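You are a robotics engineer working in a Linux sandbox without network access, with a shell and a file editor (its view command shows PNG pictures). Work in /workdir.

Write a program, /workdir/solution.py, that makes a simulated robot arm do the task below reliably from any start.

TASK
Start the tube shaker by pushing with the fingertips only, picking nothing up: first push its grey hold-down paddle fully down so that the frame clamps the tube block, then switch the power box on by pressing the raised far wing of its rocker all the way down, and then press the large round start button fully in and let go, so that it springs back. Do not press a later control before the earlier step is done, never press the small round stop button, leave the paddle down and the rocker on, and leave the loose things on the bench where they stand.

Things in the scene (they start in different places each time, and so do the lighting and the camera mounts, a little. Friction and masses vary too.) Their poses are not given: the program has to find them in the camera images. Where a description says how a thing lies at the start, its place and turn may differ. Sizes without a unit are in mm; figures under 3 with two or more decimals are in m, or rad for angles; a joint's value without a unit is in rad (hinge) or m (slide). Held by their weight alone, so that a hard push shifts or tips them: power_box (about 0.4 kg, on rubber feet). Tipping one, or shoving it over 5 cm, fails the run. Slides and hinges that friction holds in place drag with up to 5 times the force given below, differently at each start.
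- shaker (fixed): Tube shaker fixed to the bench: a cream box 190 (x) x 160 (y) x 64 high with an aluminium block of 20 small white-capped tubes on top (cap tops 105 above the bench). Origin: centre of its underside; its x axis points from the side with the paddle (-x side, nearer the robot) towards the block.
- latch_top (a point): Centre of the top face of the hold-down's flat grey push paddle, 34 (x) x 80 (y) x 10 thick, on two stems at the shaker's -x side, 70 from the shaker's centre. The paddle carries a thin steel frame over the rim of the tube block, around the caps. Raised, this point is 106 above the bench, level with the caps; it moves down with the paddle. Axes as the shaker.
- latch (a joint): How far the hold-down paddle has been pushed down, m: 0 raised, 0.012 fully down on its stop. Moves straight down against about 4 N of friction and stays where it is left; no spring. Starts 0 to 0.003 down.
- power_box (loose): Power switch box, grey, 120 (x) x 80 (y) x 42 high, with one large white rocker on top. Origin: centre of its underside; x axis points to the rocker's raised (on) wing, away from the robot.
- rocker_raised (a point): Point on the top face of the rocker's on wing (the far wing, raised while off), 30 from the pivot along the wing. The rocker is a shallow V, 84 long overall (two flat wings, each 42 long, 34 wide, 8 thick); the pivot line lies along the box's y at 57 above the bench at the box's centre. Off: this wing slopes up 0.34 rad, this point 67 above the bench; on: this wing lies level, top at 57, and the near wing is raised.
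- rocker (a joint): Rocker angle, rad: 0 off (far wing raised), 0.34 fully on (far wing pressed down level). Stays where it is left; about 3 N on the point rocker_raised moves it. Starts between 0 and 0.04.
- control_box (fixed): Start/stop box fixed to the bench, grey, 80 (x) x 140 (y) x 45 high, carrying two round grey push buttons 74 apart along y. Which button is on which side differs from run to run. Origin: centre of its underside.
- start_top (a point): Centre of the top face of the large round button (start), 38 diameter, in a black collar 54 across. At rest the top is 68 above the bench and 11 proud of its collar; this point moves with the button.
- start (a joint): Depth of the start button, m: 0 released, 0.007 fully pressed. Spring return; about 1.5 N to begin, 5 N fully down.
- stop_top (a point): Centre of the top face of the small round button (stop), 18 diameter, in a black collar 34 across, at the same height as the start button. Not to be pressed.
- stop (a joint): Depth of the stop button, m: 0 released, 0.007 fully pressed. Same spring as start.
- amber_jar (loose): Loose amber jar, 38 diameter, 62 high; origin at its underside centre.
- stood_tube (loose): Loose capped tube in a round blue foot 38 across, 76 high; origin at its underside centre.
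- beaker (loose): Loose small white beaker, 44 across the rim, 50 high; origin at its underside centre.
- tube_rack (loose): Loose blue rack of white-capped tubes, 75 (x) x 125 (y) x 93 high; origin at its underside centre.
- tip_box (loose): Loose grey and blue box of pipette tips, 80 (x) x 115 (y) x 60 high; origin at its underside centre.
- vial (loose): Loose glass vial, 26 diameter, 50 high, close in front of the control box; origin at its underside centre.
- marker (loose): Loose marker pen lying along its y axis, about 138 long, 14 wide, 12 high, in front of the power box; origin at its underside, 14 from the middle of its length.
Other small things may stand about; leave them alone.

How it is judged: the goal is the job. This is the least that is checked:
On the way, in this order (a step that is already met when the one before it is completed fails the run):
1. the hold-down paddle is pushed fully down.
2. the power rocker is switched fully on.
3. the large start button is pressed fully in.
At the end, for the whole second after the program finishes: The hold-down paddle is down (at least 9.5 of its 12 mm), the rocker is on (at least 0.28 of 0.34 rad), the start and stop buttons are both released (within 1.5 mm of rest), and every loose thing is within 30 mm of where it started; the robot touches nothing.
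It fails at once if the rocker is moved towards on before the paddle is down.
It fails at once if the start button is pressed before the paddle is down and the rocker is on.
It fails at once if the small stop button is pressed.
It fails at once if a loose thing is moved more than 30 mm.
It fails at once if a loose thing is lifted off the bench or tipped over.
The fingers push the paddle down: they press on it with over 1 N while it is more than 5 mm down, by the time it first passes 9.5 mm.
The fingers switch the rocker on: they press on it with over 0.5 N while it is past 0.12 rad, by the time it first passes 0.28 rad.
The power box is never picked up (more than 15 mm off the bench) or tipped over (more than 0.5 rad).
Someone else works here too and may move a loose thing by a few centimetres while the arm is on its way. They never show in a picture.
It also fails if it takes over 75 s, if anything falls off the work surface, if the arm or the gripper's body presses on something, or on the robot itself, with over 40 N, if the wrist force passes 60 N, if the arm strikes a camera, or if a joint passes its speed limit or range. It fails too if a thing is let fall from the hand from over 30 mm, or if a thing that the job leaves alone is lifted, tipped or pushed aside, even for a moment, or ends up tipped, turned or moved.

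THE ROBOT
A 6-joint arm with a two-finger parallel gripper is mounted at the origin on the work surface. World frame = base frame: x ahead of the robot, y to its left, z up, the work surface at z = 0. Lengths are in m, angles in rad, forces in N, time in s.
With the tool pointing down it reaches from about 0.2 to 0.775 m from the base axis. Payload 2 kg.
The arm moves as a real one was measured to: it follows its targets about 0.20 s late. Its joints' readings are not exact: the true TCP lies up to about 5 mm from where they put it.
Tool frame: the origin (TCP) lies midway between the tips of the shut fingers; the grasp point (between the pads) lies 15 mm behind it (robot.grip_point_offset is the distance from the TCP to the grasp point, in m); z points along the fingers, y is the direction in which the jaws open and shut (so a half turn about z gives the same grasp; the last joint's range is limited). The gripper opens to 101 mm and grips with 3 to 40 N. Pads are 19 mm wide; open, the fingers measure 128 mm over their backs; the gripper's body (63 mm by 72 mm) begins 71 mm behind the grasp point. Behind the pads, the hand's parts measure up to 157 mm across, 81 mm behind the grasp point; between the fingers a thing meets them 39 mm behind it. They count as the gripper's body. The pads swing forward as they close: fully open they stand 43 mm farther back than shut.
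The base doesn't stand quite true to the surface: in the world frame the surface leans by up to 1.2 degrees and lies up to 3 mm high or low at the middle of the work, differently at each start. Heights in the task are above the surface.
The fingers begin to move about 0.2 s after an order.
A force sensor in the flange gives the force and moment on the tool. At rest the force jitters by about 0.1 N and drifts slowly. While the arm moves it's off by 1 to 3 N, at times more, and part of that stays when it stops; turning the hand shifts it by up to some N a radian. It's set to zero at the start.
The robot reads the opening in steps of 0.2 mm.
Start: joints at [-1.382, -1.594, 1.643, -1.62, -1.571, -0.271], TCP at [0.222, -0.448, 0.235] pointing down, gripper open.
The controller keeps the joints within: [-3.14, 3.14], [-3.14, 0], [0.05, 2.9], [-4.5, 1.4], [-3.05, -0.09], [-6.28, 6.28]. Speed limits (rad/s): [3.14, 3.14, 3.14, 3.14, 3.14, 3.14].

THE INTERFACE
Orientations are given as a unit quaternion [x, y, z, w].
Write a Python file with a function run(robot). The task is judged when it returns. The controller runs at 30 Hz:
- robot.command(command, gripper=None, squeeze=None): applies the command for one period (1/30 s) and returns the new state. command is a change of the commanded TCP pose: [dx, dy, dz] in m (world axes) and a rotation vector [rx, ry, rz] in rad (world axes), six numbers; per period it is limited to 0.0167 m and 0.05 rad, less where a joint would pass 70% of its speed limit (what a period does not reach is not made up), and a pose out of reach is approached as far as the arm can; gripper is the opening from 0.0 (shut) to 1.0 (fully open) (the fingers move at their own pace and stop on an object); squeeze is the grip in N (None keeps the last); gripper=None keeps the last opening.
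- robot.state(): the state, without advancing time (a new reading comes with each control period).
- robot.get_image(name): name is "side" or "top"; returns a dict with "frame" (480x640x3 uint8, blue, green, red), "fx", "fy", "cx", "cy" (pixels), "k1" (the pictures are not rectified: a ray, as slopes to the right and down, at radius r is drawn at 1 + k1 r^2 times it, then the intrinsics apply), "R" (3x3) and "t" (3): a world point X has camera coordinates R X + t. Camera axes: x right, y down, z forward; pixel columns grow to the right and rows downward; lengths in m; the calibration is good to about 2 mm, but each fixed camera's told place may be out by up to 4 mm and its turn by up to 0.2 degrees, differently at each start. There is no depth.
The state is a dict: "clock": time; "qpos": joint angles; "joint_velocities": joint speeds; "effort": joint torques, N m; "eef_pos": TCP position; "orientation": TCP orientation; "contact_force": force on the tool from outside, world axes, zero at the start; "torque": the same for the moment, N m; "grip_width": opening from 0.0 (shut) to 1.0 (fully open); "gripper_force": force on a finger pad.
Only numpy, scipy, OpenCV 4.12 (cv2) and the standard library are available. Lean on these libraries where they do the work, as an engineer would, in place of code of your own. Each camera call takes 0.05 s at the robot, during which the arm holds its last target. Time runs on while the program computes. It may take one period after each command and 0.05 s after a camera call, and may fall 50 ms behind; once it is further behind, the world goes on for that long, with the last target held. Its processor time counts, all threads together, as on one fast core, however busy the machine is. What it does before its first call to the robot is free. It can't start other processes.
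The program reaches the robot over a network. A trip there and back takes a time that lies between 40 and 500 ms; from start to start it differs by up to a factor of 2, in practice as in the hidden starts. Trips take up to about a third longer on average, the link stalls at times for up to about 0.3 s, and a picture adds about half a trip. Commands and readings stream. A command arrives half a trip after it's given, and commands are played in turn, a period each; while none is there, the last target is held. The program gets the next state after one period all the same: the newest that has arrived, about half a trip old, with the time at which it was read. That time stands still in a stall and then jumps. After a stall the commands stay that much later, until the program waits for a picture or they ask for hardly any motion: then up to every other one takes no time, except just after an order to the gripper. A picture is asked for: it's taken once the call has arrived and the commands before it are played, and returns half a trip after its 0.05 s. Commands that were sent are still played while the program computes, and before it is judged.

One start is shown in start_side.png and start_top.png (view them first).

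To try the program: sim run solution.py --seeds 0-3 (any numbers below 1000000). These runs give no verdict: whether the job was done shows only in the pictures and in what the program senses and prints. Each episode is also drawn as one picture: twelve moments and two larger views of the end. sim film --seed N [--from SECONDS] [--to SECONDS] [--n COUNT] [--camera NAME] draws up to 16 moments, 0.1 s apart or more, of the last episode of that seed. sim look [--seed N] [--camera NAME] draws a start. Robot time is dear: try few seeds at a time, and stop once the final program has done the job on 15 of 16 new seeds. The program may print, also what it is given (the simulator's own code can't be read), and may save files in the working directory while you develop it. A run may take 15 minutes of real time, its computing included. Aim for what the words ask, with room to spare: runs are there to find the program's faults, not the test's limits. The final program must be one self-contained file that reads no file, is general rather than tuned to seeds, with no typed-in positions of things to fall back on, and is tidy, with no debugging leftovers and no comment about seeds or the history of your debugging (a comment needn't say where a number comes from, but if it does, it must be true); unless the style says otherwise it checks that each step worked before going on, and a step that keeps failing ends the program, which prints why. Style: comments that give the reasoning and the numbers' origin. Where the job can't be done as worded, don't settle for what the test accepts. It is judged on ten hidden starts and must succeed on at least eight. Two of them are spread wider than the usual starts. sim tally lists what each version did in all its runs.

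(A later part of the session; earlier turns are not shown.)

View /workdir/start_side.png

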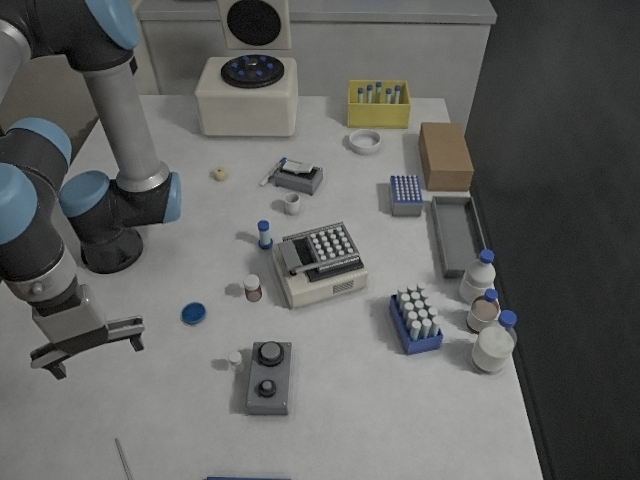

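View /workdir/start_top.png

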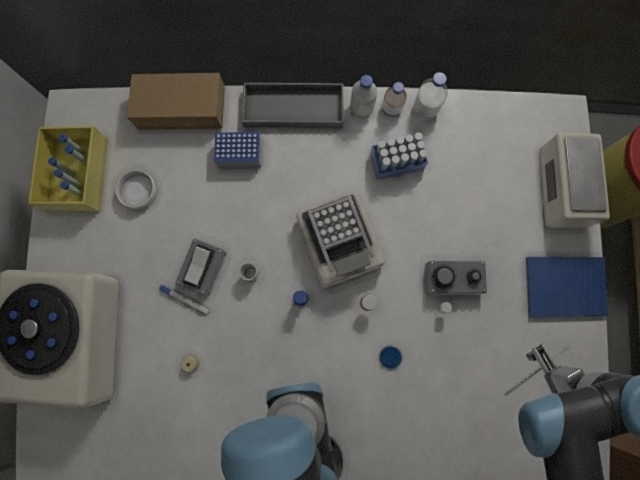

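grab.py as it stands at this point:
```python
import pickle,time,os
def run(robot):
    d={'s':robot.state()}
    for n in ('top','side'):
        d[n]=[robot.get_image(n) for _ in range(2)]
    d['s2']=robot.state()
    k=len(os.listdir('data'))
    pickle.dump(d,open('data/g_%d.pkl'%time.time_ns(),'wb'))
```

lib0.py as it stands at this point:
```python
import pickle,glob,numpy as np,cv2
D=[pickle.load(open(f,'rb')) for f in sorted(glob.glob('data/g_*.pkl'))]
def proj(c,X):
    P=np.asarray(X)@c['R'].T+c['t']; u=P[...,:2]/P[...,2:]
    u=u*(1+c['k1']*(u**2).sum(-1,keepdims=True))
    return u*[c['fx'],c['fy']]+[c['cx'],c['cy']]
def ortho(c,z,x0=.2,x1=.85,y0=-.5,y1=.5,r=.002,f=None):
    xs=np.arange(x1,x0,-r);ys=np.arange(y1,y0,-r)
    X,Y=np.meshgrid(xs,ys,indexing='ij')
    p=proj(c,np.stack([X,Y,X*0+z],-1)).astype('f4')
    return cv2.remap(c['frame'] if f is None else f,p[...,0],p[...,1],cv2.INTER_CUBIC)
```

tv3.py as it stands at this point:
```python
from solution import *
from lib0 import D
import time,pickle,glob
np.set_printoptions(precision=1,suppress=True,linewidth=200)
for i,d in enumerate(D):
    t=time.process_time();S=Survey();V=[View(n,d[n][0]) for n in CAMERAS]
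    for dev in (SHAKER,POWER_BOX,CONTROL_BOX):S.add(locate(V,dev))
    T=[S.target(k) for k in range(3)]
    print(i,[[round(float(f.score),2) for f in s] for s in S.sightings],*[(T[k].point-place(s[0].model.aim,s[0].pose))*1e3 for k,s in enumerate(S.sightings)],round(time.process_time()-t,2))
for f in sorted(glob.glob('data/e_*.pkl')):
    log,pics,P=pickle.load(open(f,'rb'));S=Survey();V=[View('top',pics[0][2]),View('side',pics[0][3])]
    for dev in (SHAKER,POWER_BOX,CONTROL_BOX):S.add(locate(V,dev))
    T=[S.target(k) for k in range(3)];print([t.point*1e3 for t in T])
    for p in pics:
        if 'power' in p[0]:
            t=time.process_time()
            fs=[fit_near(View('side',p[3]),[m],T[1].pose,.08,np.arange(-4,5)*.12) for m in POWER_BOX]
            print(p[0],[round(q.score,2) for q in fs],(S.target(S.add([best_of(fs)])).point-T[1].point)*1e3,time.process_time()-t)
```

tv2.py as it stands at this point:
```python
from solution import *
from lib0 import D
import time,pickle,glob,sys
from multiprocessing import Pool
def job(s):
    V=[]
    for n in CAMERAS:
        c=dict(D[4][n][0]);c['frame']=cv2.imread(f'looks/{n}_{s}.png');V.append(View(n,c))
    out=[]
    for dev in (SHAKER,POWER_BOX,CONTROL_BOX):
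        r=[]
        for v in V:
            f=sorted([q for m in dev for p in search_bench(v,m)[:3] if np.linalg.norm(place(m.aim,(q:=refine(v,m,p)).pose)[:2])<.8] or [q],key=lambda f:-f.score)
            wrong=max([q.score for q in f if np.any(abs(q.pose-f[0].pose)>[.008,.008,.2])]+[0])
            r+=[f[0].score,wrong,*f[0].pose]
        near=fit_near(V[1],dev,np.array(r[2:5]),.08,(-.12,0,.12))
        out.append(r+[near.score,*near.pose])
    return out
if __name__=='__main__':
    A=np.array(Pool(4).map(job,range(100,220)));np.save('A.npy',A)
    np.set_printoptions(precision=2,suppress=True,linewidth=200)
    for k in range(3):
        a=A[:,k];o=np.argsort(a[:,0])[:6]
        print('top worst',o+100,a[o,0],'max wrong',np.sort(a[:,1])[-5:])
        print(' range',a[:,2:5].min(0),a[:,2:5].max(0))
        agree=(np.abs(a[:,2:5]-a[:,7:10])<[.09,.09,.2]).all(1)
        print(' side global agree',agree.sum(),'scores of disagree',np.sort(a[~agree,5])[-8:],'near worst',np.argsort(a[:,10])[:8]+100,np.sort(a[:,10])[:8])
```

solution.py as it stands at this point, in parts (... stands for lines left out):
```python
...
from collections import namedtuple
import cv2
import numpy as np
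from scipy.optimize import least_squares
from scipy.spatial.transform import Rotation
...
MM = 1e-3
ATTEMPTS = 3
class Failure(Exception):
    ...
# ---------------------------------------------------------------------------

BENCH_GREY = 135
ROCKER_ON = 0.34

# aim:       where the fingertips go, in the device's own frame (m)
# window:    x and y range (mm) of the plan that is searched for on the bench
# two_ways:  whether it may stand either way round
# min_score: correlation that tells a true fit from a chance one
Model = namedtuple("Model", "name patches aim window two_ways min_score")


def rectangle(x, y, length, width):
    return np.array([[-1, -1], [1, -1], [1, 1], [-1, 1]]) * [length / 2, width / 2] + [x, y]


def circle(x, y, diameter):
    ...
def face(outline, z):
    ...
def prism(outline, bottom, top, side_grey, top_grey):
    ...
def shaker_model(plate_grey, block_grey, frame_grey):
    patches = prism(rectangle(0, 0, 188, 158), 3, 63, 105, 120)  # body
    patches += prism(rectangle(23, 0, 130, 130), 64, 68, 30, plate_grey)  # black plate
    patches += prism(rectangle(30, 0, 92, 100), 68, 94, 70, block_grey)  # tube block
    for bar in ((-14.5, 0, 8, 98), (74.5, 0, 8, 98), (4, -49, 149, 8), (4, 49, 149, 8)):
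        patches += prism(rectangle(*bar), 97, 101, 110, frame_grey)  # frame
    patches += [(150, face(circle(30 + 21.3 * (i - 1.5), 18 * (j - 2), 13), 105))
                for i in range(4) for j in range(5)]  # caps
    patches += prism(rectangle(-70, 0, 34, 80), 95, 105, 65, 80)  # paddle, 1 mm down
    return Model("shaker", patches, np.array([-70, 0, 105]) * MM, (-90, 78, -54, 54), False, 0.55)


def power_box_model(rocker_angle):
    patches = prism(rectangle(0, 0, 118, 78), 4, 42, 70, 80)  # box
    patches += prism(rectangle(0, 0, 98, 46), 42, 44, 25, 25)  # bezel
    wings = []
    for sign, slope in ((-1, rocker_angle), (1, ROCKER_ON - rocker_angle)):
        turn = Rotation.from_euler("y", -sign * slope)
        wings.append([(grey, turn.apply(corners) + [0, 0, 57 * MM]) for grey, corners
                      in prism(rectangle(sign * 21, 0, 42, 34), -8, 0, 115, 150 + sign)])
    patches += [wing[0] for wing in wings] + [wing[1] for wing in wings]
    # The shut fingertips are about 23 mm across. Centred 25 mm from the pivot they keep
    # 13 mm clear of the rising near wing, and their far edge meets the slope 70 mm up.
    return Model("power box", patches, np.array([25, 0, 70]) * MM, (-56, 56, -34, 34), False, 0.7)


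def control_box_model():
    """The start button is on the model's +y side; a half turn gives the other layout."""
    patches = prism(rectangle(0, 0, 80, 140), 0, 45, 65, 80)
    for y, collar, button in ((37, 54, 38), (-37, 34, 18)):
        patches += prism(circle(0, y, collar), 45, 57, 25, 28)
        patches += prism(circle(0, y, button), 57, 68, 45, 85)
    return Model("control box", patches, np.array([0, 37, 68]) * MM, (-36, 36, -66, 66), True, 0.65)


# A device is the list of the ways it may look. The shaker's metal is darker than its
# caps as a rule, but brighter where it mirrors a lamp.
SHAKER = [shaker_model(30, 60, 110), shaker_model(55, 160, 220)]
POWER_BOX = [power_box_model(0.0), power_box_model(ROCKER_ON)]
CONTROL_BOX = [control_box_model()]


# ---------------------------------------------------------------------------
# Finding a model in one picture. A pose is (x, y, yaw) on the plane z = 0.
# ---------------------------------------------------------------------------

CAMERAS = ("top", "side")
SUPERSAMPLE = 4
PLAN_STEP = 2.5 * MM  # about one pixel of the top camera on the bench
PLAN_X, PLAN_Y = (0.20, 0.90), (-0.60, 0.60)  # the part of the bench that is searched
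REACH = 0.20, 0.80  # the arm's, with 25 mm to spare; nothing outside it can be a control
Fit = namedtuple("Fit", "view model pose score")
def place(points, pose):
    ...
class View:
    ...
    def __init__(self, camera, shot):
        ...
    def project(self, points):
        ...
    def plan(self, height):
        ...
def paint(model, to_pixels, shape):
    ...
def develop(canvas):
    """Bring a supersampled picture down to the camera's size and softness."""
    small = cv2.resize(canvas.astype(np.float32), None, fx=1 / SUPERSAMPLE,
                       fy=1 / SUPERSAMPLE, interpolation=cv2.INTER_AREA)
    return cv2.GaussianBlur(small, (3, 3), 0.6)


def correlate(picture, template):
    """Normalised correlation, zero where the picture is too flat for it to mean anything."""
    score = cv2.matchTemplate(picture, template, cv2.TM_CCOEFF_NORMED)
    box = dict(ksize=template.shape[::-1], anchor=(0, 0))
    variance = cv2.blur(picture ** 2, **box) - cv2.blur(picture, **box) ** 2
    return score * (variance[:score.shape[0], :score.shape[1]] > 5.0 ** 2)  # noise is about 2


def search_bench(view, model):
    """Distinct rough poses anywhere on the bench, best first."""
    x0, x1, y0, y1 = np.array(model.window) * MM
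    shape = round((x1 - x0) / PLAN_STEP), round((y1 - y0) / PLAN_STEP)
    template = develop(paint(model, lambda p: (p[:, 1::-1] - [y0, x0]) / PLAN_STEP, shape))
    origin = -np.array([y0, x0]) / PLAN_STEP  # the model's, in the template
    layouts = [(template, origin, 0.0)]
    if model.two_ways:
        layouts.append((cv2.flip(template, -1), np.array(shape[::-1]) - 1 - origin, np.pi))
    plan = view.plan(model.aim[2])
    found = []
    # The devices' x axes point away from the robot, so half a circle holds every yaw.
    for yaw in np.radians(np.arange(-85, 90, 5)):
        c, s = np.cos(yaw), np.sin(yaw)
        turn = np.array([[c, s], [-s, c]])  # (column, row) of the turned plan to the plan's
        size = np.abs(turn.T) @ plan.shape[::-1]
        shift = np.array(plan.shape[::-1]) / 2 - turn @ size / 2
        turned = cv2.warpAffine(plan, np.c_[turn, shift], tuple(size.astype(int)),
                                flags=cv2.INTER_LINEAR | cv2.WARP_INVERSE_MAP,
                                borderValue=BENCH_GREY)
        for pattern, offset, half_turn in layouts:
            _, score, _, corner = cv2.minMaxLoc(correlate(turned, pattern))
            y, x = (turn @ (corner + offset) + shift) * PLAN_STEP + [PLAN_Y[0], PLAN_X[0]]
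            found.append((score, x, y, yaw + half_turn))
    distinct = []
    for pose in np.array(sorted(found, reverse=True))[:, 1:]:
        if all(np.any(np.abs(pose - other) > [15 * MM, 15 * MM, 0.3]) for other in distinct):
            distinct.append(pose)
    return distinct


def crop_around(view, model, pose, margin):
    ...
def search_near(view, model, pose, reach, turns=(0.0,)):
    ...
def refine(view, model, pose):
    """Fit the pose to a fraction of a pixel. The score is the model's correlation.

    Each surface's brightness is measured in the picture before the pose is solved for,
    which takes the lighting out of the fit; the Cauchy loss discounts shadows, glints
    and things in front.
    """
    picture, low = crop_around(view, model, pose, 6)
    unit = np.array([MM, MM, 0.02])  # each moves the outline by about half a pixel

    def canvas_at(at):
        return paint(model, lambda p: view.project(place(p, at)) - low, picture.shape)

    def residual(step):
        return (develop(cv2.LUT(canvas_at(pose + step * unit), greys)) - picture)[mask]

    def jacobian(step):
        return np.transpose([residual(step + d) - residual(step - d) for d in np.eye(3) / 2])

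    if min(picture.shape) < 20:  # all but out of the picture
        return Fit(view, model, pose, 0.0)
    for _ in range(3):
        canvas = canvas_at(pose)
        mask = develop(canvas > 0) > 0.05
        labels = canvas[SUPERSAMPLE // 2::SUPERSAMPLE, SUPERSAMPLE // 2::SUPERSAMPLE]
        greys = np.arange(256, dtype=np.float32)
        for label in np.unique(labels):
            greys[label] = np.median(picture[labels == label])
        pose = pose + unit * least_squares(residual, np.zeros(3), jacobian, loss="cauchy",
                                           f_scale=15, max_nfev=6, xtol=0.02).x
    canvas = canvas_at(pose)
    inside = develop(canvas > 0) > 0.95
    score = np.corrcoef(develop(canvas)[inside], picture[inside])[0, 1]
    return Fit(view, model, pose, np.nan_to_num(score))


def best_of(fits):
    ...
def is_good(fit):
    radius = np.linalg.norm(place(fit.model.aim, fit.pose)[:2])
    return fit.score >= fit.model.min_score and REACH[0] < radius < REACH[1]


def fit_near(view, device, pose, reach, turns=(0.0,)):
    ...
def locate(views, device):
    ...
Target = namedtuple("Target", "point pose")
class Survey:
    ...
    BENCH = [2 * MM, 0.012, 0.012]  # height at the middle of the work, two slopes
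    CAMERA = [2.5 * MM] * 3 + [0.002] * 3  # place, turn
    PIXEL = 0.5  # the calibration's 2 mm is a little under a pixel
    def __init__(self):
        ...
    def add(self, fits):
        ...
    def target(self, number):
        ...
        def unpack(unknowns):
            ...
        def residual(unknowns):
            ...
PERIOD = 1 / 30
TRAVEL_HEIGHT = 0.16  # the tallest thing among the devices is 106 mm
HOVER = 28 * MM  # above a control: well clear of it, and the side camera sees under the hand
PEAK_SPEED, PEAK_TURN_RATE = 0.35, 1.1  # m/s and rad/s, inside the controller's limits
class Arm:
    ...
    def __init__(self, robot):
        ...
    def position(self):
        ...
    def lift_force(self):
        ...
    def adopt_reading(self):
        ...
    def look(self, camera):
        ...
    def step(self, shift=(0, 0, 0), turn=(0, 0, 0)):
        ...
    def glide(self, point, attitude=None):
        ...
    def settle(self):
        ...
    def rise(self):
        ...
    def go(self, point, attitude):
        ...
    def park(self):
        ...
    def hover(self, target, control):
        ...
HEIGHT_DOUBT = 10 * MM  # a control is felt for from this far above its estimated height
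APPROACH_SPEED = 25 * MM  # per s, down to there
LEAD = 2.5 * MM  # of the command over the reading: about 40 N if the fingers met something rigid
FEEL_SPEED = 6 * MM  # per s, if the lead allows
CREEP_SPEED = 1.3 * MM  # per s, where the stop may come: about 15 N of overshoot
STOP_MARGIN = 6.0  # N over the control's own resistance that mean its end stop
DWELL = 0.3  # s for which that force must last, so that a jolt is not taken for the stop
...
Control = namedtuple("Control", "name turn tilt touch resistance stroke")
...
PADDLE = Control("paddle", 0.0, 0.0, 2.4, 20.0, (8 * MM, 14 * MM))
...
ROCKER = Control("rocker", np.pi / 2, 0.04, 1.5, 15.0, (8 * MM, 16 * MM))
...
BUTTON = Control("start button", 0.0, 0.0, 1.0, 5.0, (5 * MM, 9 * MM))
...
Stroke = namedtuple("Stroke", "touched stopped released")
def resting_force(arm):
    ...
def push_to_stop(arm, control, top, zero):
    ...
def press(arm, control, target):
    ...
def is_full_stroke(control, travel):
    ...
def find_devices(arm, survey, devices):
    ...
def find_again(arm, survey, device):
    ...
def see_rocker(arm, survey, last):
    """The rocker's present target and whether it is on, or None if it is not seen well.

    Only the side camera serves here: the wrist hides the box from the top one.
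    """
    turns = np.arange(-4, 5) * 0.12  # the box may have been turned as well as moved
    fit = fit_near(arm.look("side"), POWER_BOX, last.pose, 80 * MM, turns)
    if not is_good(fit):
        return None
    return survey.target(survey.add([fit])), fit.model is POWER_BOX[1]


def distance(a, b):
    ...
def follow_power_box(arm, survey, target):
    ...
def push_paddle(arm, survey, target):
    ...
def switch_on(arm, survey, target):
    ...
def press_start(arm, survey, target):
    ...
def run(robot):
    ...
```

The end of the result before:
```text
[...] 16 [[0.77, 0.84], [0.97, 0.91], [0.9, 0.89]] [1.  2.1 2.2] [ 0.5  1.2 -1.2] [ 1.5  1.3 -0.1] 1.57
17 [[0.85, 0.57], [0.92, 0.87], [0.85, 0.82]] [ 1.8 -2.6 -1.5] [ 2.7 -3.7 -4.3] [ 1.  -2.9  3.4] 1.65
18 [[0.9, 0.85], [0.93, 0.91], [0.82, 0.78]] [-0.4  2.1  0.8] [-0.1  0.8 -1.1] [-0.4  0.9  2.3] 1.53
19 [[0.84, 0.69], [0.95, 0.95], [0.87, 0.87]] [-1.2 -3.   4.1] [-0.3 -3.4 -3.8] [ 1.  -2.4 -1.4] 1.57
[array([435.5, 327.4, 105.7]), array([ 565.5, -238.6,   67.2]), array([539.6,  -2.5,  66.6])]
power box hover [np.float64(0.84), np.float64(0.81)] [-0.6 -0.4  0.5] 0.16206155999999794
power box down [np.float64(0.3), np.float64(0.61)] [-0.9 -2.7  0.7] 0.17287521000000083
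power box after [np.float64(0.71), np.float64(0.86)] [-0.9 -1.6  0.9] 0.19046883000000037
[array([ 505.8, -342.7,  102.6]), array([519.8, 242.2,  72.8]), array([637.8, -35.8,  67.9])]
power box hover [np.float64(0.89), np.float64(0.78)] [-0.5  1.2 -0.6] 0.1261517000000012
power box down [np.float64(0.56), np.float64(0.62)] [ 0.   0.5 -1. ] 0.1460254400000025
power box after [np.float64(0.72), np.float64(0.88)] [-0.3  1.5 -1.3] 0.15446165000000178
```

```bash
cd /workdir; for s in 212 216 125 162 106 218 195 202; do sim run grab.py --seeds $s | grep -c ran; done >/dev/null; cat > v4.py <<'E'
from solution import *
from lib0 import D
np.set_printoptions(precision=3,suppress=True,linewidth=200)
ims=[]
for d in D[20:]:
  V=[View(n,d[n][0]) for n in CAMERAS]
  print([[(f.view.camera,round(float(f.score),2)) for f in locate(V,dev)] for dev in (SHAKER,POWER_BOX,CONTROL_BOX)])
  for v in V:
    print('   ',v.camera,[[(round(float((f:=refine(v,m,p)).score),2),f.pose) for p in search_bench(v,m)[:2]] for m in SHAKER])
  fs=locate(V,SHAKER)
  if fs:
    col=[]
    for v in V:
      f=fit_near(v,SHAKER,fs[0].pose,.03);pic,low=crop_around(v,f.model,f.pose,6)
      c=develop(paint(f.model,lambda p:v.project(place(p,f.pose))-low,pic.shape))
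      col+=[cv2.resize(x,(240,240),interpolation=cv2.INTER_CUBIC) for x in (pic,c)]
    ims.append(np.vstack(col))
cv2.imwrite('m.png',np.hstack(ims))
E
OPENBLAS_NUM_THREADS=1 python3 v4.py
```

View /workdir/m.png

```text
[[], [('top', 0.94), ('side', 0.81)], [('top', 0.86)]]
    top [[(-0.18, array([ 0.671, -0.539,  1.579])), (0.49, array([ 0.727, -0.237,  0.121]))], [(0.18, array([ 0.492, -0.581, -0.04 ])), (0.03, array([ 0.923, -0.027, -0.091]))]]
    side [[(0.38, array([0.47 , 0.345, 0.092])), (0.02, array([ 0.85 ,  0.551, -1.505]))], [(-0.06, array([ 0.84 ,  0.044, -1.65 ])), (0.28, array([ 0.591,  0.172, -0.003]))]]
[[], [('top', 0.96), ('side', 0.78)], [('top', 0.7), ('side', 0.69)]]
    top [[(0.21, array([ 0.405, -0.035, -0.091])), (0.54, array([0.562, 0.381, 0.133]))], [(0.18, array([ 0.492, -0.578, -0.073])), (0.33, array([ 0.554, -0.193,  1.505]))]]
    side [[(0.46, array([ 0.411, -0.599, -1.48 ])), (0.37, array([0.249, 0.375, 1.528]))], [(0.0, array([ 0.93 ,  0.156, -0.164])), (0.35, array([0.882, 0.227, 1.48 ]))]]
[[('top', 0.62), ('side', 0.61)], [('top', 0.97), ('side', 0.8)], [('top', 0.85), ('side', 0.75)]]
    top [[(0.62, array([ 0.465,  0.287, -0.261])), (0.4, array([ 0.69 , -0.244,  0.339]))], [(0.19, array([ 0.488, -0.573,  0.   ])), (-0.35, array([ 0.91 , -0.043, -0.309]))]]
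    side [[(0.13, array([ 0.852,  0.561, -1.443])), (0.5, array([ 0.468,  0.284, -0.247]))], [(0.16, array([0.857, 0.236, 1.561])), (0.19, array([ 0.579,  0.085, -0.27 ]))]]
[[('top', 0.62), ('side', 0.64)], [('top', 0.94), ('side', 0.89)], [('top', 0.85), ('side', 0.67)]]
    top [[(0.62, array([0.44 , 0.301, 0.149])), (-0.21, array([ 0.668, -0.53 ,  1.613]))], [(0.15, array([ 0.488, -0.581, -0.017])), (0.24, array([ 0.444, -0.47 ,  1.462]))]]
    side [[(0.21, array([ 0.396, -0.065,  0.117])), (0.39, array([0.248, 0.373, 1.49 ]))], [(0.34, array([0.87 , 0.225, 1.415])), (0.08, array([ 0.928,  0.161, -0.207]))]]
[[('top', 0.86), ('side', 0.65)], [('top', 0.95), ('side', 0.89)], [('top', 0.66), ('side', 0.85)]]
    top [[(0.86, array([ 0.612, -0.209,  0.422])), (-0.12, array([ 0.652, -0.528,  1.762]))], [(0.18, array([ 0.484, -0.581,  0.013])), (0.37, array([ 0.418,  0.231, -1.23 ]))]]
    side [[(0.03, array([ 0.851,  0.563, -1.485])), (0.09, array([0.481, 0.009, 0.169]))], [(0.07, array([0.857, 0.229, 1.588])), (0.47, array([0.812, 0.497, 0.045]))]]
[[('top', 0.78), ('side', 0.67)], [('top', 0.92), ('side', 0.9)], [('top', 0.85), ('side', 0.67)]]
    top [[(-0.2, array([ 0.683, -0.539,  1.639])), (0.32, array([ 0.416, -0.004, -0.488]))], [(0.14, array([ 0.495, -0.573, -0.079])), (0.78, array([ 0.5  ,  0.353, -0.037]))]]
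    side [[(-0.01, array([ 0.848,  0.554, -1.515])), (0.55, array([ 0.496,  0.358, -0.03 ]))], [(0.35, array([ 0.602,  0.184, -0.007])), (0.42, array([0.878, 0.236, 1.445]))]]
[[('top', 0.78), ('side', 0.6)], [('top', 0.97)], [('top', 0.87), ('side', 0.69)]]
    top [[(0.78, array([ 0.617,  0.318, -0.131])), (0.42, array([0.634, 0.286, 1.417]))], [(0.4, array([ 0.615, -0.144,  1.251])), (0.19, array([ 0.487, -0.579, -0.018]))]]
    side [[(0.06, array([ 0.849,  0.56 , -1.471])), (0.57, array([ 0.615,  0.318, -0.102]))], [(0.05, array([0.855, 0.227, 1.582])), (-0.08, array([ 0.843,  0.026, -1.666]))]]
[[('top', 0.81)], [('top', 0.89), ('side', 0.87)], [('top', 0.83), ('side', 0.77)]]
    top [[(0.81, array([0.461, 0.211, 0.111])), (-0.16, array([ 0.672, -0.527,  1.569]))], [(0.2, array([ 0.493, -0.576, -0.03 ])), (0.28, array([ 0.438, -0.461,  1.64 ]))]]
    side [[(0.32, array([0.256, 0.401, 1.563])), (0.18, array([ 0.45 , -0.213,  0.253]))], [(0.29, array([0.859, 0.246, 1.542])), (0.01, array([ 0.932,  0.168, -0.165]))]]
[ WARN:0@26.477] global loadsave.cpp:1063 imwrite_ Unsupported depth image for selected encoder is fallbacked to CV_8U.
```

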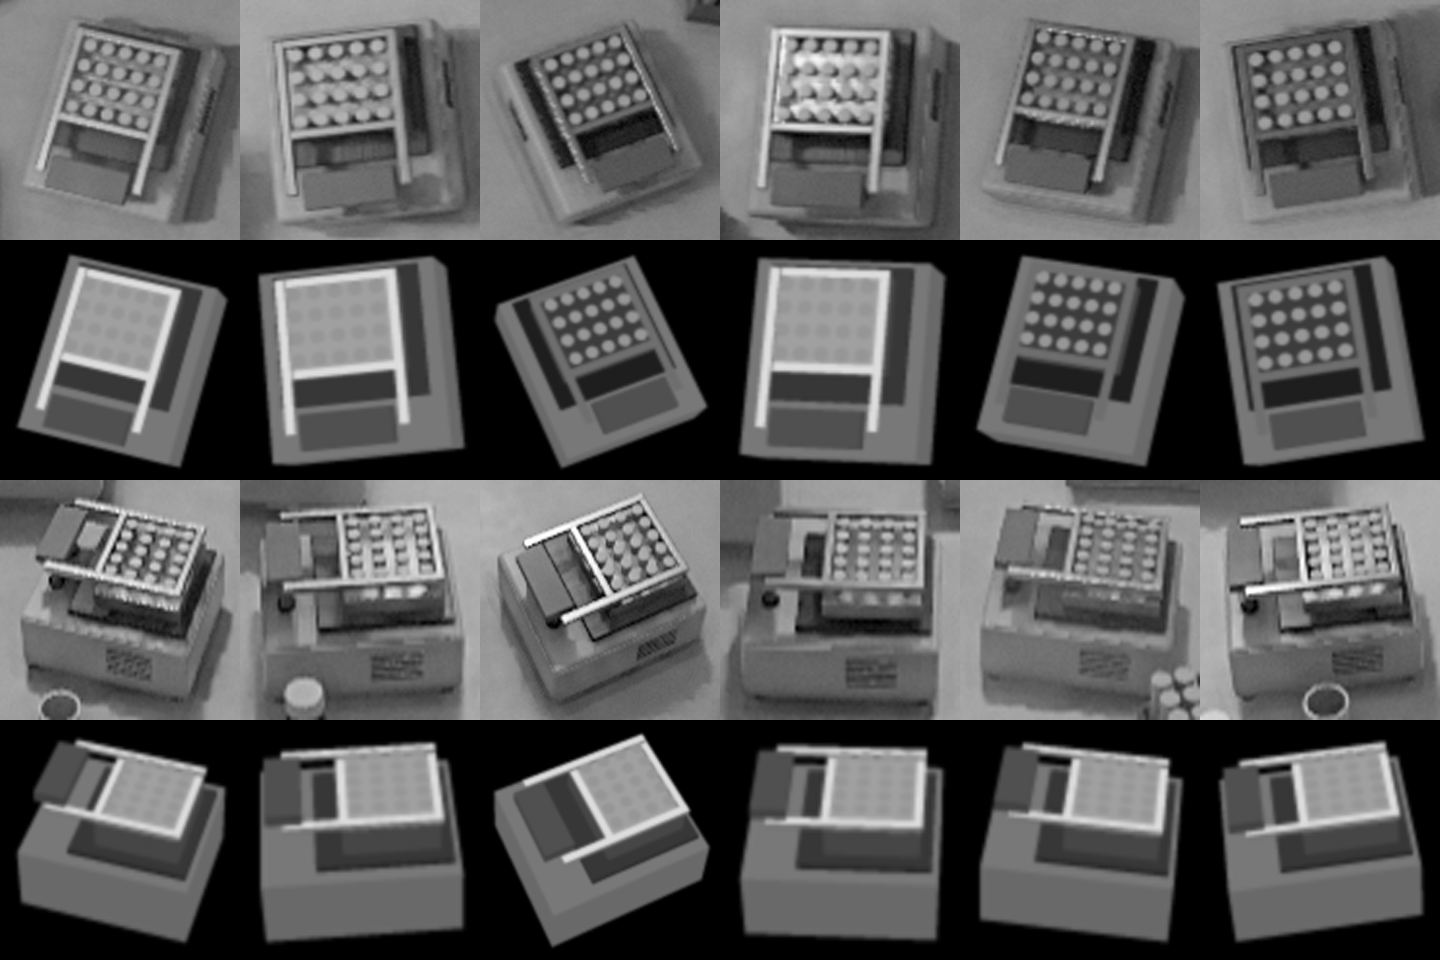

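```bash
cd /workdir; cat > fitdim.py <<'E'
from solution import *
from lib0 import D
from multiprocessing import Pool
def sh(p):
    P = prism(rectangle(p['bx'], 0, p['bl'], p['bw']), 3, p['bz'], 105, 120)
    P += prism(rectangle(p['px'], 0, p['pl'], p['pw']), 64, p['pz'], 31, 30)
    P += prism(rectangle(p['cx'], 0, p['kl'], p['kw']), 68, p['kz'], 70, 60)
    x0,x1=p['f0'],p['cx']+p['fx']+p['ft']/2
    for bar in ((p['cx']-p['fx'], 0, p['ft'], 98), (p['cx']+p['fx'], 0, p['ft'], 98), ((x0+x1)/2, -p['fy'], x1-x0, p['ft']), ((x0+x1)/2, p['fy'], x1-x0, p['ft'])):
        P += prism(rectangle(*bar), p['fz']-p['fh'], p['fz'], 109, 110)
    P += [(150, face(circle(p['cx'] + p['pitch'] * (i - 1.5), p['py'] * (j - 2), p['cd']), 105)) for i in range(4) for j in range(5)]
    P += prism(rectangle(-70, 0, 34, 80), 94.5, 104.5, 65, 80)
    return SHAKER[0]._replace(patches=P)
p=dict(bx=0,bl=188,bw=158,bz=63,px=23,pl=130,pw=130,pz=68,cx=30,kl=92,kw=100,kz=94,f0=-70,fx=44.5,ft=8,fy=49,fz=101,fh=4,pitch=21.3,py=18,cd=13)
F=[]
for d in D[:20]:F+=locate([View(n,d[n][0]) for n in CAMERAS],SHAKER)
def cost(a):
    p,i,pose=a;m=sh(p);v=F[i].view;pic,low=crop_around(v,F[i].model,F[i].pose,6)
    c=paint(m,lambda q:v.project(place(q,pose))-low,pic.shape)
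    A=np.array([develop(c==l).ravel() for l in np.unique(c)]).T
    r=A@np.linalg.lstsq(A,pic.ravel(),rcond=None)[0]-pic.ravel()
    return np.log1p((r/15)**2).mean()
def ref(a):return refine(F[a[1]].view,sh(a[0]),a[2]).pose
with Pool(4) as pool:
  poses=[f.pose for f in F]
  J=lambda p:np.mean(pool.map(cost,[(p,i,q) for i,q in enumerate(poses)]))
  for st in (2,2,1,1,1,.5,.5):
    b=J(p)
    for k in p:
      for sg in (1,-1):
        while True:
          q=dict(p);q[k]+=sg*st*(.2 if k in('pitch','py') else 1);c=J(q)
          if c<b-1e-5:b,p=c,q
          else:break
    poses=pool.map(ref,[(p,i,q) for i,q in enumerate(poses)]);print(round(b,4),{k:round(v,1) for k,v in p.items()},flush=True)
E
time OPENBLAS_NUM_THREADS=1 python3 fitdim.py
```

```text
0.67 {'bx': 4, 'bl': 198, 'bw': 186, 'bz': 27, 'px': 21, 'pl': 132, 'pw': 130, 'pz': 68, 'cx': 30, 'kl': 92, 'kw': 90, 'kz': 92, 'f0': -72, 'fx': 44.5, 'ft': 8, 'fy': 49, 'fz': 103, 'fh': 6, 'pitch': 21.3, 'py': 18, 'cd': 13}
0.6575 {'bx': 2, 'bl': 200, 'bw': 190, 'bz': 29, 'px': 21, 'pl': 132, 'pw': 130, 'pz': 68, 'cx': 30, 'kl': 92, 'kw': 90, 'kz': 92, 'f0': -72, 'fx': 44.5, 'ft': 8, 'fy': 49, 'fz': 103, 'fh': 4, 'pitch': 21.3, 'py': 18, 'cd': 13}
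0.6557 {'bx': 2, 'bl': 200, 'bw': 190, 'bz': 29, 'px': 21, 'pl': 131, 'pw': 129, 'pz': 70, 'cx': 30, 'kl': 91, 'kw': 88, 'kz': 92, 'f0': -72, 'fx': 44.5, 'ft': 8, 'fy': 49, 'fz': 103, 'fh': 4, 'pitch': 21.3, 'py': 18, 'cd': 13}
0.6539 {'bx': 2, 'bl': 200, 'bw': 190, 'bz': 28, 'px': 21, 'pl': 131, 'pw': 129, 'pz': 70, 'cx': 30, 'kl': 91, 'kw': 88, 'kz': 92, 'f0': -72, 'fx': 44.5, 'ft': 8, 'fy': 49, 'fz': 104, 'fh': 6, 'pitch': 21.3, 'py': 18, 'cd': 13}
0.651 {'bx': 2, 'bl': 200, 'bw': 190, 'bz': 28, 'px': 21, 'pl': 131, 'pw': 129, 'pz': 71, 'cx': 30, 'kl': 91, 'kw': 88, 'kz': 92, 'f0': -72, 'fx': 44.5, 'ft': 7, 'fy': 49, 'fz': 104, 'fh': 6, 'pitch': 21.3, 'py': 18, 'cd': 13}
0.6487 {'bx': 2, 'bl': 200, 'bw': 190, 'bz': 28, 'px': 21, 'pl': 130.5, 'pw': 128.0, 'pz': 72.5, 'cx': 30, 'kl': 90.5, 'kw': 88.5, 'kz': 92.5, 'f0': -71.5, 'fx': 44.5, 'ft': 7, 'fy': 49, 'fz': 104.5, 'fh': 6.5, 'pitch': 21.3, 'py': 18, 'cd': 12.5}
0.6474 {'bx': 2.5, 'bl': 200.5, 'bw': 190, 'bz': 28, 'px': 21, 'pl': 130.5, 'pw': 128.0, 'pz': 72.5, 'cx': 30, 'kl': 90.5, 'kw': 88.5, 'kz': 92.5, 'f0': -71.5, 'fx': 44.5, 'ft': 7, 'fy': 49, 'fz': 104.5, 'fh': 6.5, 'pitch': 21.3, 'py': 18, 'cd': 12.5}

real	0m30.073s
user	1m11.578s
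sys	0m0.916s
```

```bash
cd /workdir; python3 - <<'E'
s=open('solution.py').read()
def rep(a,b):
    global s
    assert s.count(a)==1,a
    s=s.replace(a,b)
rep('rectangle(23, 0, 130, 130), 64, 68','rectangle(21, 0, 130, 128), 64, 71')
rep('rectangle(30, 0, 92, 100), 68, 94','rectangle(30, 0, 90, 90), 71, 92')
rep('((-14.5, 0, 8, 98), (74.5, 0, 8, 98), (4, -49, 149, 8), (4, 49, 149, 8))','((-14.5, 0, 7, 98), (74.5, 0, 7, 98), (3, -49, 150, 7), (3, 49, 150, 7))')
rep('97, 101, 110','98, 104, 110')
rep('''SHAKER = [shaker_model(30, 60, 110), shaker_model(55, 160, 220)]''','''SHAKER = [shaker_model(30, 60, 110), shaker_model(45, 100, 180), shaker_model(55, 160, 220)]''')
rep('''def correlate(picture, template):''','''def detail(picture):
    """Drop the broad shading, which depends on the lamps, and keep edges and small shapes."""
    return picture - cv2.GaussianBlur(picture, (0, 0), 4)


def correlate(picture, template):''')
rep('''    template = develop(paint(model, lambda p: (p[:, 1::-1] - [y0, x0]) / PLAN_STEP, shape))
''','''    template = detail(develop(paint(model, lambda p: (p[:, 1::-1] - [y0, x0]) / PLAN_STEP, shape)))
''')
rep('plan = view.plan(model.aim[2])','plan = detail(view.plan(model.aim[2]))')
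rep('''cv2.WARP_INVERSE_MAP,
                                borderValue=BENCH_GREY)''','''cv2.WARP_INVERSE_MAP)''')
rep('''    score = np.corrcoef(develop(canvas)[inside], picture[inside])[0, 1]
''','''    drawn = develop(np.where(canvas > 0, canvas, BENCH_GREY))
    score = np.corrcoef(detail(drawn)[inside], detail(picture)[inside])[0, 1]
''')
open('solution.py','w').write(s)
E
OPENBLAS_NUM_THREADS=1 python3 tv2.py;OPENBLAS_NUM_THREADS=1 python3 tv3.py
```

```text
top worst [218 192 101 212 142 216] [0.62 0.64 0.65 0.67 0.67 0.68] max wrong [0.44 0.44 0.45 0.48 0.52]
 range [ 0.32 -0.42 -0.48] [0.7  0.4  0.72]
 side global agree 120 scores of disagree [] near worst [183 202 162 151 216 158 125 133] [0.3  0.38 0.4  0.46 0.46 0.47 0.52 0.52]
top worst [143 151 147 138 155 102] [0.79 0.81 0.83 0.83 0.86 0.86] max wrong [0.54 0.57 0.58 0.58 0.6 ]
 range [ 0.34 -0.43 -0.56] [0.71 0.41 0.86]
 side global agree 107 scores of disagree [0.18 0.19 0.2  0.34 0.36 0.46 0.7  0.86] near worst [195 216 133 125 132 171 212 202] [0.56 0.62 0.65 0.65 0.69 0.7  0.7  0.71]
top worst [106 217 182 100 103 181] [0.4  0.68 0.69 0.7  0.7  0.7 ] max wrong [0.61 0.62 0.62 0.62 0.64]
 range [ 0.29 -0.4  -0.52] [0.73 0.43 3.91]
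 side global agree 65 scores of disagree [0.31 0.31 0.34 0.36 0.38 0.39 0.44 0.54] near worst [151 139 106 158 162 105 195 218] [0.49 0.52 0.52 0.53 0.55 0.58 0.58 0.59]
0 [[0.85, 0.8], [0.95, 0.83], [0.76, 0.74]] [ 2.1 -3.6  0. ] [ 2.  -4.4 -2.3] [ 2.5 -4.2 -1.4] 1.92
1 [[0.84, 0.74], [0.92, 0.84], [0.8, 0.71]] [-1.7 -1.3 -2.6] [-3.2 -1.1  3.1] [-1.8 -0.9 -0.2] 1.76
2 [[0.89], [0.89, 0.83], [0.75, 0.69]] [-0.3 -0.3 -0.2] [-1.8 -1.2  3.5] [ 0.7 -1.1 -3.4] 1.67
3 [[0.85, 0.77], [0.93, 0.82], [0.85, 0.7]] [ 0.3 -0.5 -1.8] [ 0.4 -1.  -0. ] [-0.7  0.3  1.2] 1.71
4 [[0.9, 0.85], [0.94, 0.81], [0.75, 0.8]] [ 1.4  0.6 -0.1] [-0.2 -0.   1.5] [ 1.8  0.1 -1.2] 1.7
5 [[0.87, 0.68], [0.95, 0.88], [0.83, 0.79]] [ 2.1 -2.3 -5.4] [ 0.5 -0.3  0.7] [-0.7 -1.5  4.3] 1.95
6 [[0.88, 0.81], [0.94, 0.77], [0.77, 0.79]] [ 0.1 -0.  -2.4] [-1.5 -0.1  2.5] [-0.6  0.7  0.7] 1.89
7 [[0.87, 0.83], [0.95, 0.89], [0.7, 0.79]] [0.9 1.6 1.9] [ 1.7  0.9 -0.4] [ 2.1  1.3 -0.7] 2.0
8 [[0.83, 0.67], [0.92, 0.8], [0.8, 0.74]] [-4.   0.6  2.3] [-4.1 -0.3 -1.1] [-3.1 -0.7 -0.6] 1.86
9 [[0.89, 0.78], [0.94, 0.89], [0.86, 0.84]] [-0.8 -1.6 -0.4] [-0.7 -1.3 -0.7] [-0.8 -1.2 -0.1] 1.87
10 [[0.9, 0.83], [0.9, 0.81], [0.8, 0.86]] [ 3.  -0.3 -0.2] [ 2.3 -0.5 -0.1] [ 3.1  0.1 -0.3] 1.93
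11 [[0.88, 0.75], [0.95, 0.83], [0.78, 0.73]] [ 0.6  2.  -0.4] [-1.2  1.1  4. ] [ 1.1  1.6 -1.7] 2.03
12 [[0.84, 0.78], [0.91, 0.88], [0.82, 0.83]] [-1.9  2.3  2. ] [-3.   1.  -1.2] [-2.4  1.6  0.5] 1.97
13 [[0.84, 0.66], [0.89, 0.8], [0.83, 0.65]] [-2.5  0.7  0.6] [-3.2  0.3  0.1] [-2.2  0.5  0.2] 2.01
14 [[0.88, 0.79], [0.9, 0.88], [0.81, 0.75]] [ 0.7 -1.7 -1.8] [ 0.8 -1.8  0.6] [ 1.3 -2.  -0.7] 1.93
15 [[0.89, 0.87], [0.89, 0.9], [0.82, 0.82]] [-0.3 -2.5 -0.8] [ 0.1 -3.1 -2.3] [ 0.  -2.4  1.1] 1.9
16 [[0.8, 0.79], [0.94, 0.87], [0.85, 0.85]] [1.  1.9 1.9] [ 0.5  1.1 -1.1] [ 1.4  1.2 -0. ] 1.86
17 [[0.89, 0.65], [0.93, 0.79], [0.78, 0.76]] [ 2.  -2.5 -1.5] [ 2.7 -3.8 -4.3] [ 1.  -2.9  3.5] 1.99
18 [[0.9, 0.84], [0.92, 0.86], [0.81, 0.75]] [-0.1  1.9  0.7] [-0.1  0.9 -1.1] [-0.3  1.   2.3] 1.88
19 [[0.85, 0.75], [0.92, 0.92], [0.83, 0.85]] [-0.5 -2.8  3. ] [-0.4 -3.5 -3.3] [ 0.8 -2.4 -1.1] 1.9
20 [[0.68], [0.91], [0.83]] [0. 0. 0.] [0. 0. 0.] [0. 0. 0.] 1.73
21 [[0.72], [0.95], [0.71]] [0. 0. 0.] [0. 0. 0.] [0. 0. 0.] 1.8
22 [[0.78, 0.58], [0.94, 0.7], [0.86]] [ 1.6  0.4 -0.5] [1.6 0.2 0. ] [1.4 0.3 0.4] 1.92
23 [[0.72], [0.94, 0.79], [0.82]] [ 0.6 -0.3  0.3] [ 0.9 -0.4 -0.4] [ 0.7 -0.2 -0.2] 1.9
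Traceback (most recent call last):
  File "/workdir/tv3.py", line 8, in <module>
    T=[S.target(k) for k in range(3)]
       ~~~~~~~~^^^
  File "/workdir/solution.py", line 330, in target
    rough = np.array([points[0] for points in seen])
                      ~~~~~~^^^
IndexError: list index out of range
```

```bash
cd /workdir; cat > v5.py <<'E'
from solution import *
from lib0 import D
ims=[]
dev=CONTROL_BOX
for i in (24,21,7,2,13,20,22,26):
  V=[View(n,D[i][n][0]) for n in CAMERAS]
  f0=best_of(refine(v,dev[0],p) for v in V for p in search_bench(v,dev[0])[:3])
  col=[]
  for v in V:
      f=fit_near(v,dev,f0.pose,.03);pic,low=crop_around(v,f.model,f.pose,6);print(i,v.camera,f.score,f.pose)
      c=develop(paint(f.model,lambda p:v.project(place(p,f.pose))-low,pic.shape))
      col+=[cv2.resize(x*1.6,(240,240),interpolation=cv2.INTER_CUBIC) for x in (pic,c)]
  ims.append(np.vstack(col))
cv2.imwrite('m.png',np.clip(np.hstack(ims),0,255).astype('u1'))
E
OPENBLAS_NUM_THREADS=1 python3 v5.py
```

View /workdir/m.png

```text
24 top 0.5766831927392602 [0.40187571 0.36214825 3.31878832]
24 side 0.7493029731753214 [0.40370199 0.35710218 3.32510696]
21 top 0.6922345248121093 [ 0.56477151 -0.29579413  0.0377274 ]
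21 side 0.575834726047693 [ 0.56542789 -0.29942913  0.03583106]
7 top 0.7005977997405325 [0.61561984 0.23061786 3.17300595]
7 side 0.7933354031696889 [0.61974648 0.23413618 3.1779246 ]
2 top 0.7490512769059015 [ 0.49020082 -0.26276619 -0.16557242]
2 side 0.6941686845961971 [ 0.49129001 -0.26587752 -0.14450736]
13 top 0.8282304394371823 [ 0.56788698 -0.01334431  0.20126029]
13 side 0.6516740149252681 [ 0.5628303  -0.01167004  0.1865973 ]
20 top 0.8337384918244601 [0.60717487 0.05532842 3.3889733 ]
20 side 0.5926382395459049 [0.6073664  0.05695407 3.37350477]
22 top 0.8640442837089671 [ 0.43796288 -0.36632132  3.21679212]
22 side 0.6499576489032294 [ 0.44148482 -0.36749465  3.21117269]
26 top 0.86779526989954 [ 0.60833166 -0.24419528 -0.31213672]
26 side 0.5550266773966693 [ 0.60993424 -0.24696861 -0.29715564]
```

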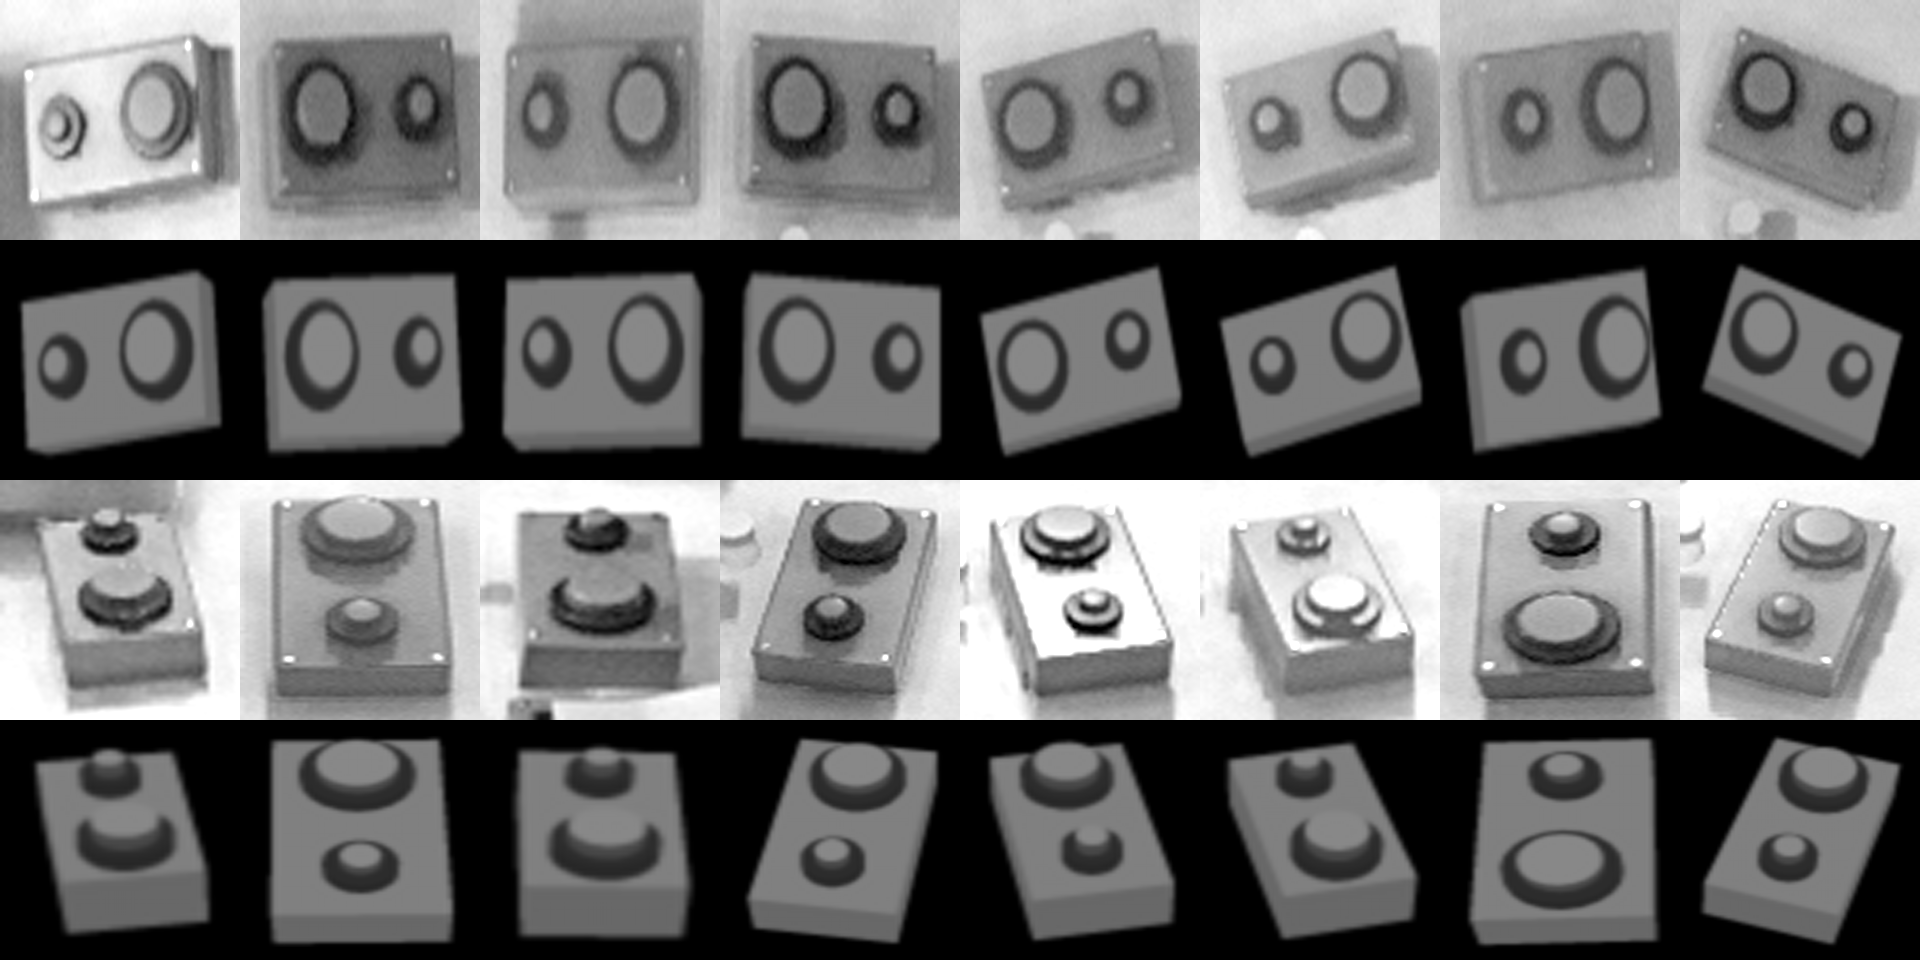

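```bash
cd /workdir; python3 - <<'E'
s=open('solution.py').read()
def rep(a,b,n=1):
    global s
    assert s.count(a)==n,(a,s.count(a))
    s=s.replace(a,b)
rep('''# two_ways:  whether it may stand either way round
# min_score: correlation that tells a true fit from a chance one
Model = namedtuple("Model", "name patches aim window two_ways min_score")''','''# grain:     size (pixels) of its telling features; broader shading is ignored
# two_ways:  whether it may stand either way round
# is_on:     whether it shows the rocker switched on
Model = namedtuple("Model", "name patches aim window grain two_ways is_on", defaults=(False, False))''')
rep('(-90, 78, -54, 54), False, 0.55)','(-90, 78, -54, 54), 4)')
rep('''np.array([25, 0, 70]) * MM, (-56, 56, -34, 34), False, 0.7)''','''np.array([25, 0, 70]) * MM, (-56, 56, -34, 34), 8,
                 is_on=rocker_angle > 0)''')
rep('''(-36, 36, -66, 66), True, 0.65)''','''(-36, 36, -66, 66), 12,
                 two_ways=True)''')
rep('def power_box_model(rocker_angle):','def power_box_model(rocker_angle, lid_grey, bezel_grey):')
rep('4, 42, 70, 80)','4, 42, 70, lid_grey)')
rep('42, 44, 25, 25)','42, 44, 25, bezel_grey)')
rep('def control_box_model():','def control_box_model(lid_grey, collar_grey, button_grey):')
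rep('0, 45, 65, 80)','0, 45, 65, lid_grey)')
rep('45, 57, 25, 28)','45, 57, 25, collar_grey)')
rep('57, 68, 45, 85)','57, 68, 45, button_grey)')
rep('''# A device is the list of the ways it may look. The shaker's metal is darker than its
# caps as a rule, but brighter where it mirrors a lamp.
''','''# A device is the list of the ways it may look: level faces that mirror a lamp turn much
# brighter, the shaker's metal even brighter than its white caps.
''')
rep('''[power_box_model(0.0), power_box_model(ROCKER_ON)]''','''[power_box_model(angle, *greys)
             for angle in (0.0, ROCKER_ON) for greys in ((80, 25), (110, 65))]''')
rep('[control_box_model()]','[control_box_model(80, 28, 85), control_box_model(130, 90, 120)]')
rep('fit.model is POWER_BOX[1]','fit.model.is_on')
rep('def detail(picture):','def detail(picture, model):')
rep('(0, 0), 4)','(0, 0), model.grain)')
rep('''    template = detail(develop(paint(model, lambda p: (p[:, 1::-1] - [y0, x0]) / PLAN_STEP, shape)))
''','''    canvas = paint(model, lambda p: (p[:, 1::-1] - [y0, x0]) / PLAN_STEP, shape)
    template = detail(develop(canvas), model)
''')
rep('detail(view.plan(model.aim[2]))','detail(view.plan(model.aim[2]), model)')
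rep('detail(drawn)[inside], detail(picture)[inside]','detail(drawn, model)[inside], detail(picture, model)[inside]')
open('solution.py','w').write(s)
s=open('tv2.py').read()
rep("        out.append(r+[near.score,*near.pose])","""        flip=fit_near(V[0],dev,np.array(r[2:5])+[0,0,np.pi],.005).score
        out.append(r+[near.score,*near.pose,flip])""")
rep("        print(' range'","        print(' flip margin',np.sort(a[:,0]-a[:,-1])[:4],a[:,-1].max())\n        print(' range'")
open('tv2.py','w').write(s)
E
sed -i 's/fit.model.min_score/0.55/' solution.py
OPENBLAS_NUM_THREADS=1 python3 tv2.py;OPENBLAS_NUM_THREADS=1 python3 tv3.py | tail -18
```

```text
top worst [218 192 101 212 142 216] [0.62 0.64 0.65 0.67 0.67 0.68] max wrong [0.44 0.44 0.45 0.48 0.52]
 flip margin [0.29 0.29 0.29 0.3 ] 0.5083886686752704
 range [ 0.32 -0.42 -0.48] [0.7  0.4  0.72]
 side global agree 120 scores of disagree [] near worst [183 202 162 151 216 158 125 133] [0.3  0.38 0.4  0.46 0.46 0.47 0.52 0.52]
top worst [138 143 147 151 155 160] [0.86 0.86 0.86 0.88 0.9  0.9 ] max wrong [0.54 0.54 0.54 0.55 0.55]
 flip margin [-0.01 -0.01 -0.01 -0.01] 0.9665752908036405
 range [ 0.34 -0.43 -0.56] [0.71 0.41 0.86]
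 side global agree 116 scores of disagree [0.24 0.47 0.75 0.89] near worst [195 171 216 133 132 125 212 202] [0.75 0.75 0.78 0.78 0.79 0.8  0.8  0.8 ]
top worst [216 217 118 133 121 181] [0.73 0.74 0.76 0.77 0.77 0.77] max wrong [0.6  0.62 0.62 0.64 0.66]
 flip margin [0.43 0.52 0.53 0.54] 0.3975965371094996
 range [ 0.29 -0.4  -0.52] [0.73 0.43 3.91]
 side global agree 114 scores of disagree [0.13 0.27 0.4  0.4  0.48 0.53] near worst [139 183 158 160 105 165 184 189] [0.68 0.69 0.7  0.72 0.72 0.73 0.74 0.75]
18 [[0.9, 0.84], [0.95, 0.89], [0.84, 0.8]] [-0.1  1.9  0.7] [-0.1  0.9 -1.1] [-0.4  0.9  2.2] 2.57
19 [[0.85, 0.75], [0.95, 0.94], [0.84, 0.85]] [-0.5 -2.8  3. ] [-0.4 -3.5 -3.3] [ 0.9 -2.4 -1.1] 2.69
20 [[0.68], [0.94, 0.78], [0.88, 0.83]] [-0.2 -0.2  0.9] [ 0.2 -0.2 -0.8] [-0.1  0.3  0. ] 2.54
21 [[0.72], [0.96, 0.79], [0.73, 0.72]] [ 0.7 -1.4 -1.2] [ 0.8 -2.2 -1. ] [ 0.3 -1.5  0.5] 2.59
22 [[0.78, 0.58], [0.97, 0.83], [0.86, 0.75]] [ 1.6 -0.2  0.3] [1.6 0.1 0.2] [ 1.8 -0.7 -0.8] 2.58
23 [[0.72], [0.96, 0.85], [0.85, 0.83]] [ 0.8 -0.2  1.5] [ 0.9 -0.6 -1.2] [ 1.2  0.4 -0.2] 2.67
24 [[0.87, 0.72], [0.93, 0.87], [0.83, 0.88]] [ 1.5 -1.  -0.6] [ 0.8 -0.4  0.6] [ 1.1 -0.6 -0.9] 2.58
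25 [[0.66, 0.65], [0.95, 0.87], [0.85, 0.88]] [-1.4  3.4 -0.7] [-3.5  4.3  2.8] [-1.8  3.1  1. ] 2.8
26 [[0.78, 0.68], [0.97, 0.74], [0.86, 0.79]] [-0.7 -0.8  0.7] [-0.4 -0.4 -0.1] [ 1.  -0.9 -0.8] 2.59
27 [[0.83], [0.94, 0.85], [0.84, 0.78]] [ 1.9  0.4 -0.4] [1.4 0.2 0.5] [ 2.6  0.1 -0.1] 2.62
[array([435.8, 327.1, 104.9]), array([ 565.4, -238.6,   67.8]), array([539.5,  -2.3,  66.6])]
power box hover [np.float64(0.83), np.float64(0.75), np.float64(0.77), np.float64(0.7)] [-0.6 -0.5  0.4] 0.23027319999999918
power box down [np.float64(-0.14), np.float64(-0.18), np.float64(0.68), np.float64(0.65)] [-0.9 -2.8  0.5] 0.2509058399999873
power box after [np.float64(0.69), np.float64(0.65), np.float64(0.85), np.float64(0.78)] [-0.9 -1.7  0.7] 0.256453410000006
[array([ 505.8, -341.7,  102.5]), array([519.8, 242.2,  72.9]), array([637.8, -35.8,  67.9])]
power box hover [np.float64(0.85), np.float64(0.81), np.float64(0.73), np.float64(0.69)] [-0.5  1.2 -0.6] 0.19874861000000976
power box down [np.float64(0.48), np.float64(0.37), np.float64(0.61), np.float64(0.57)] [ 0.   0.5 -1.1] 0.21059565999999563
power box after [np.float64(0.65), np.float64(0.58), np.float64(0.84), np.float64(0.79)] [-0.3  1.5 -1.3] 0.20973752000000445
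```

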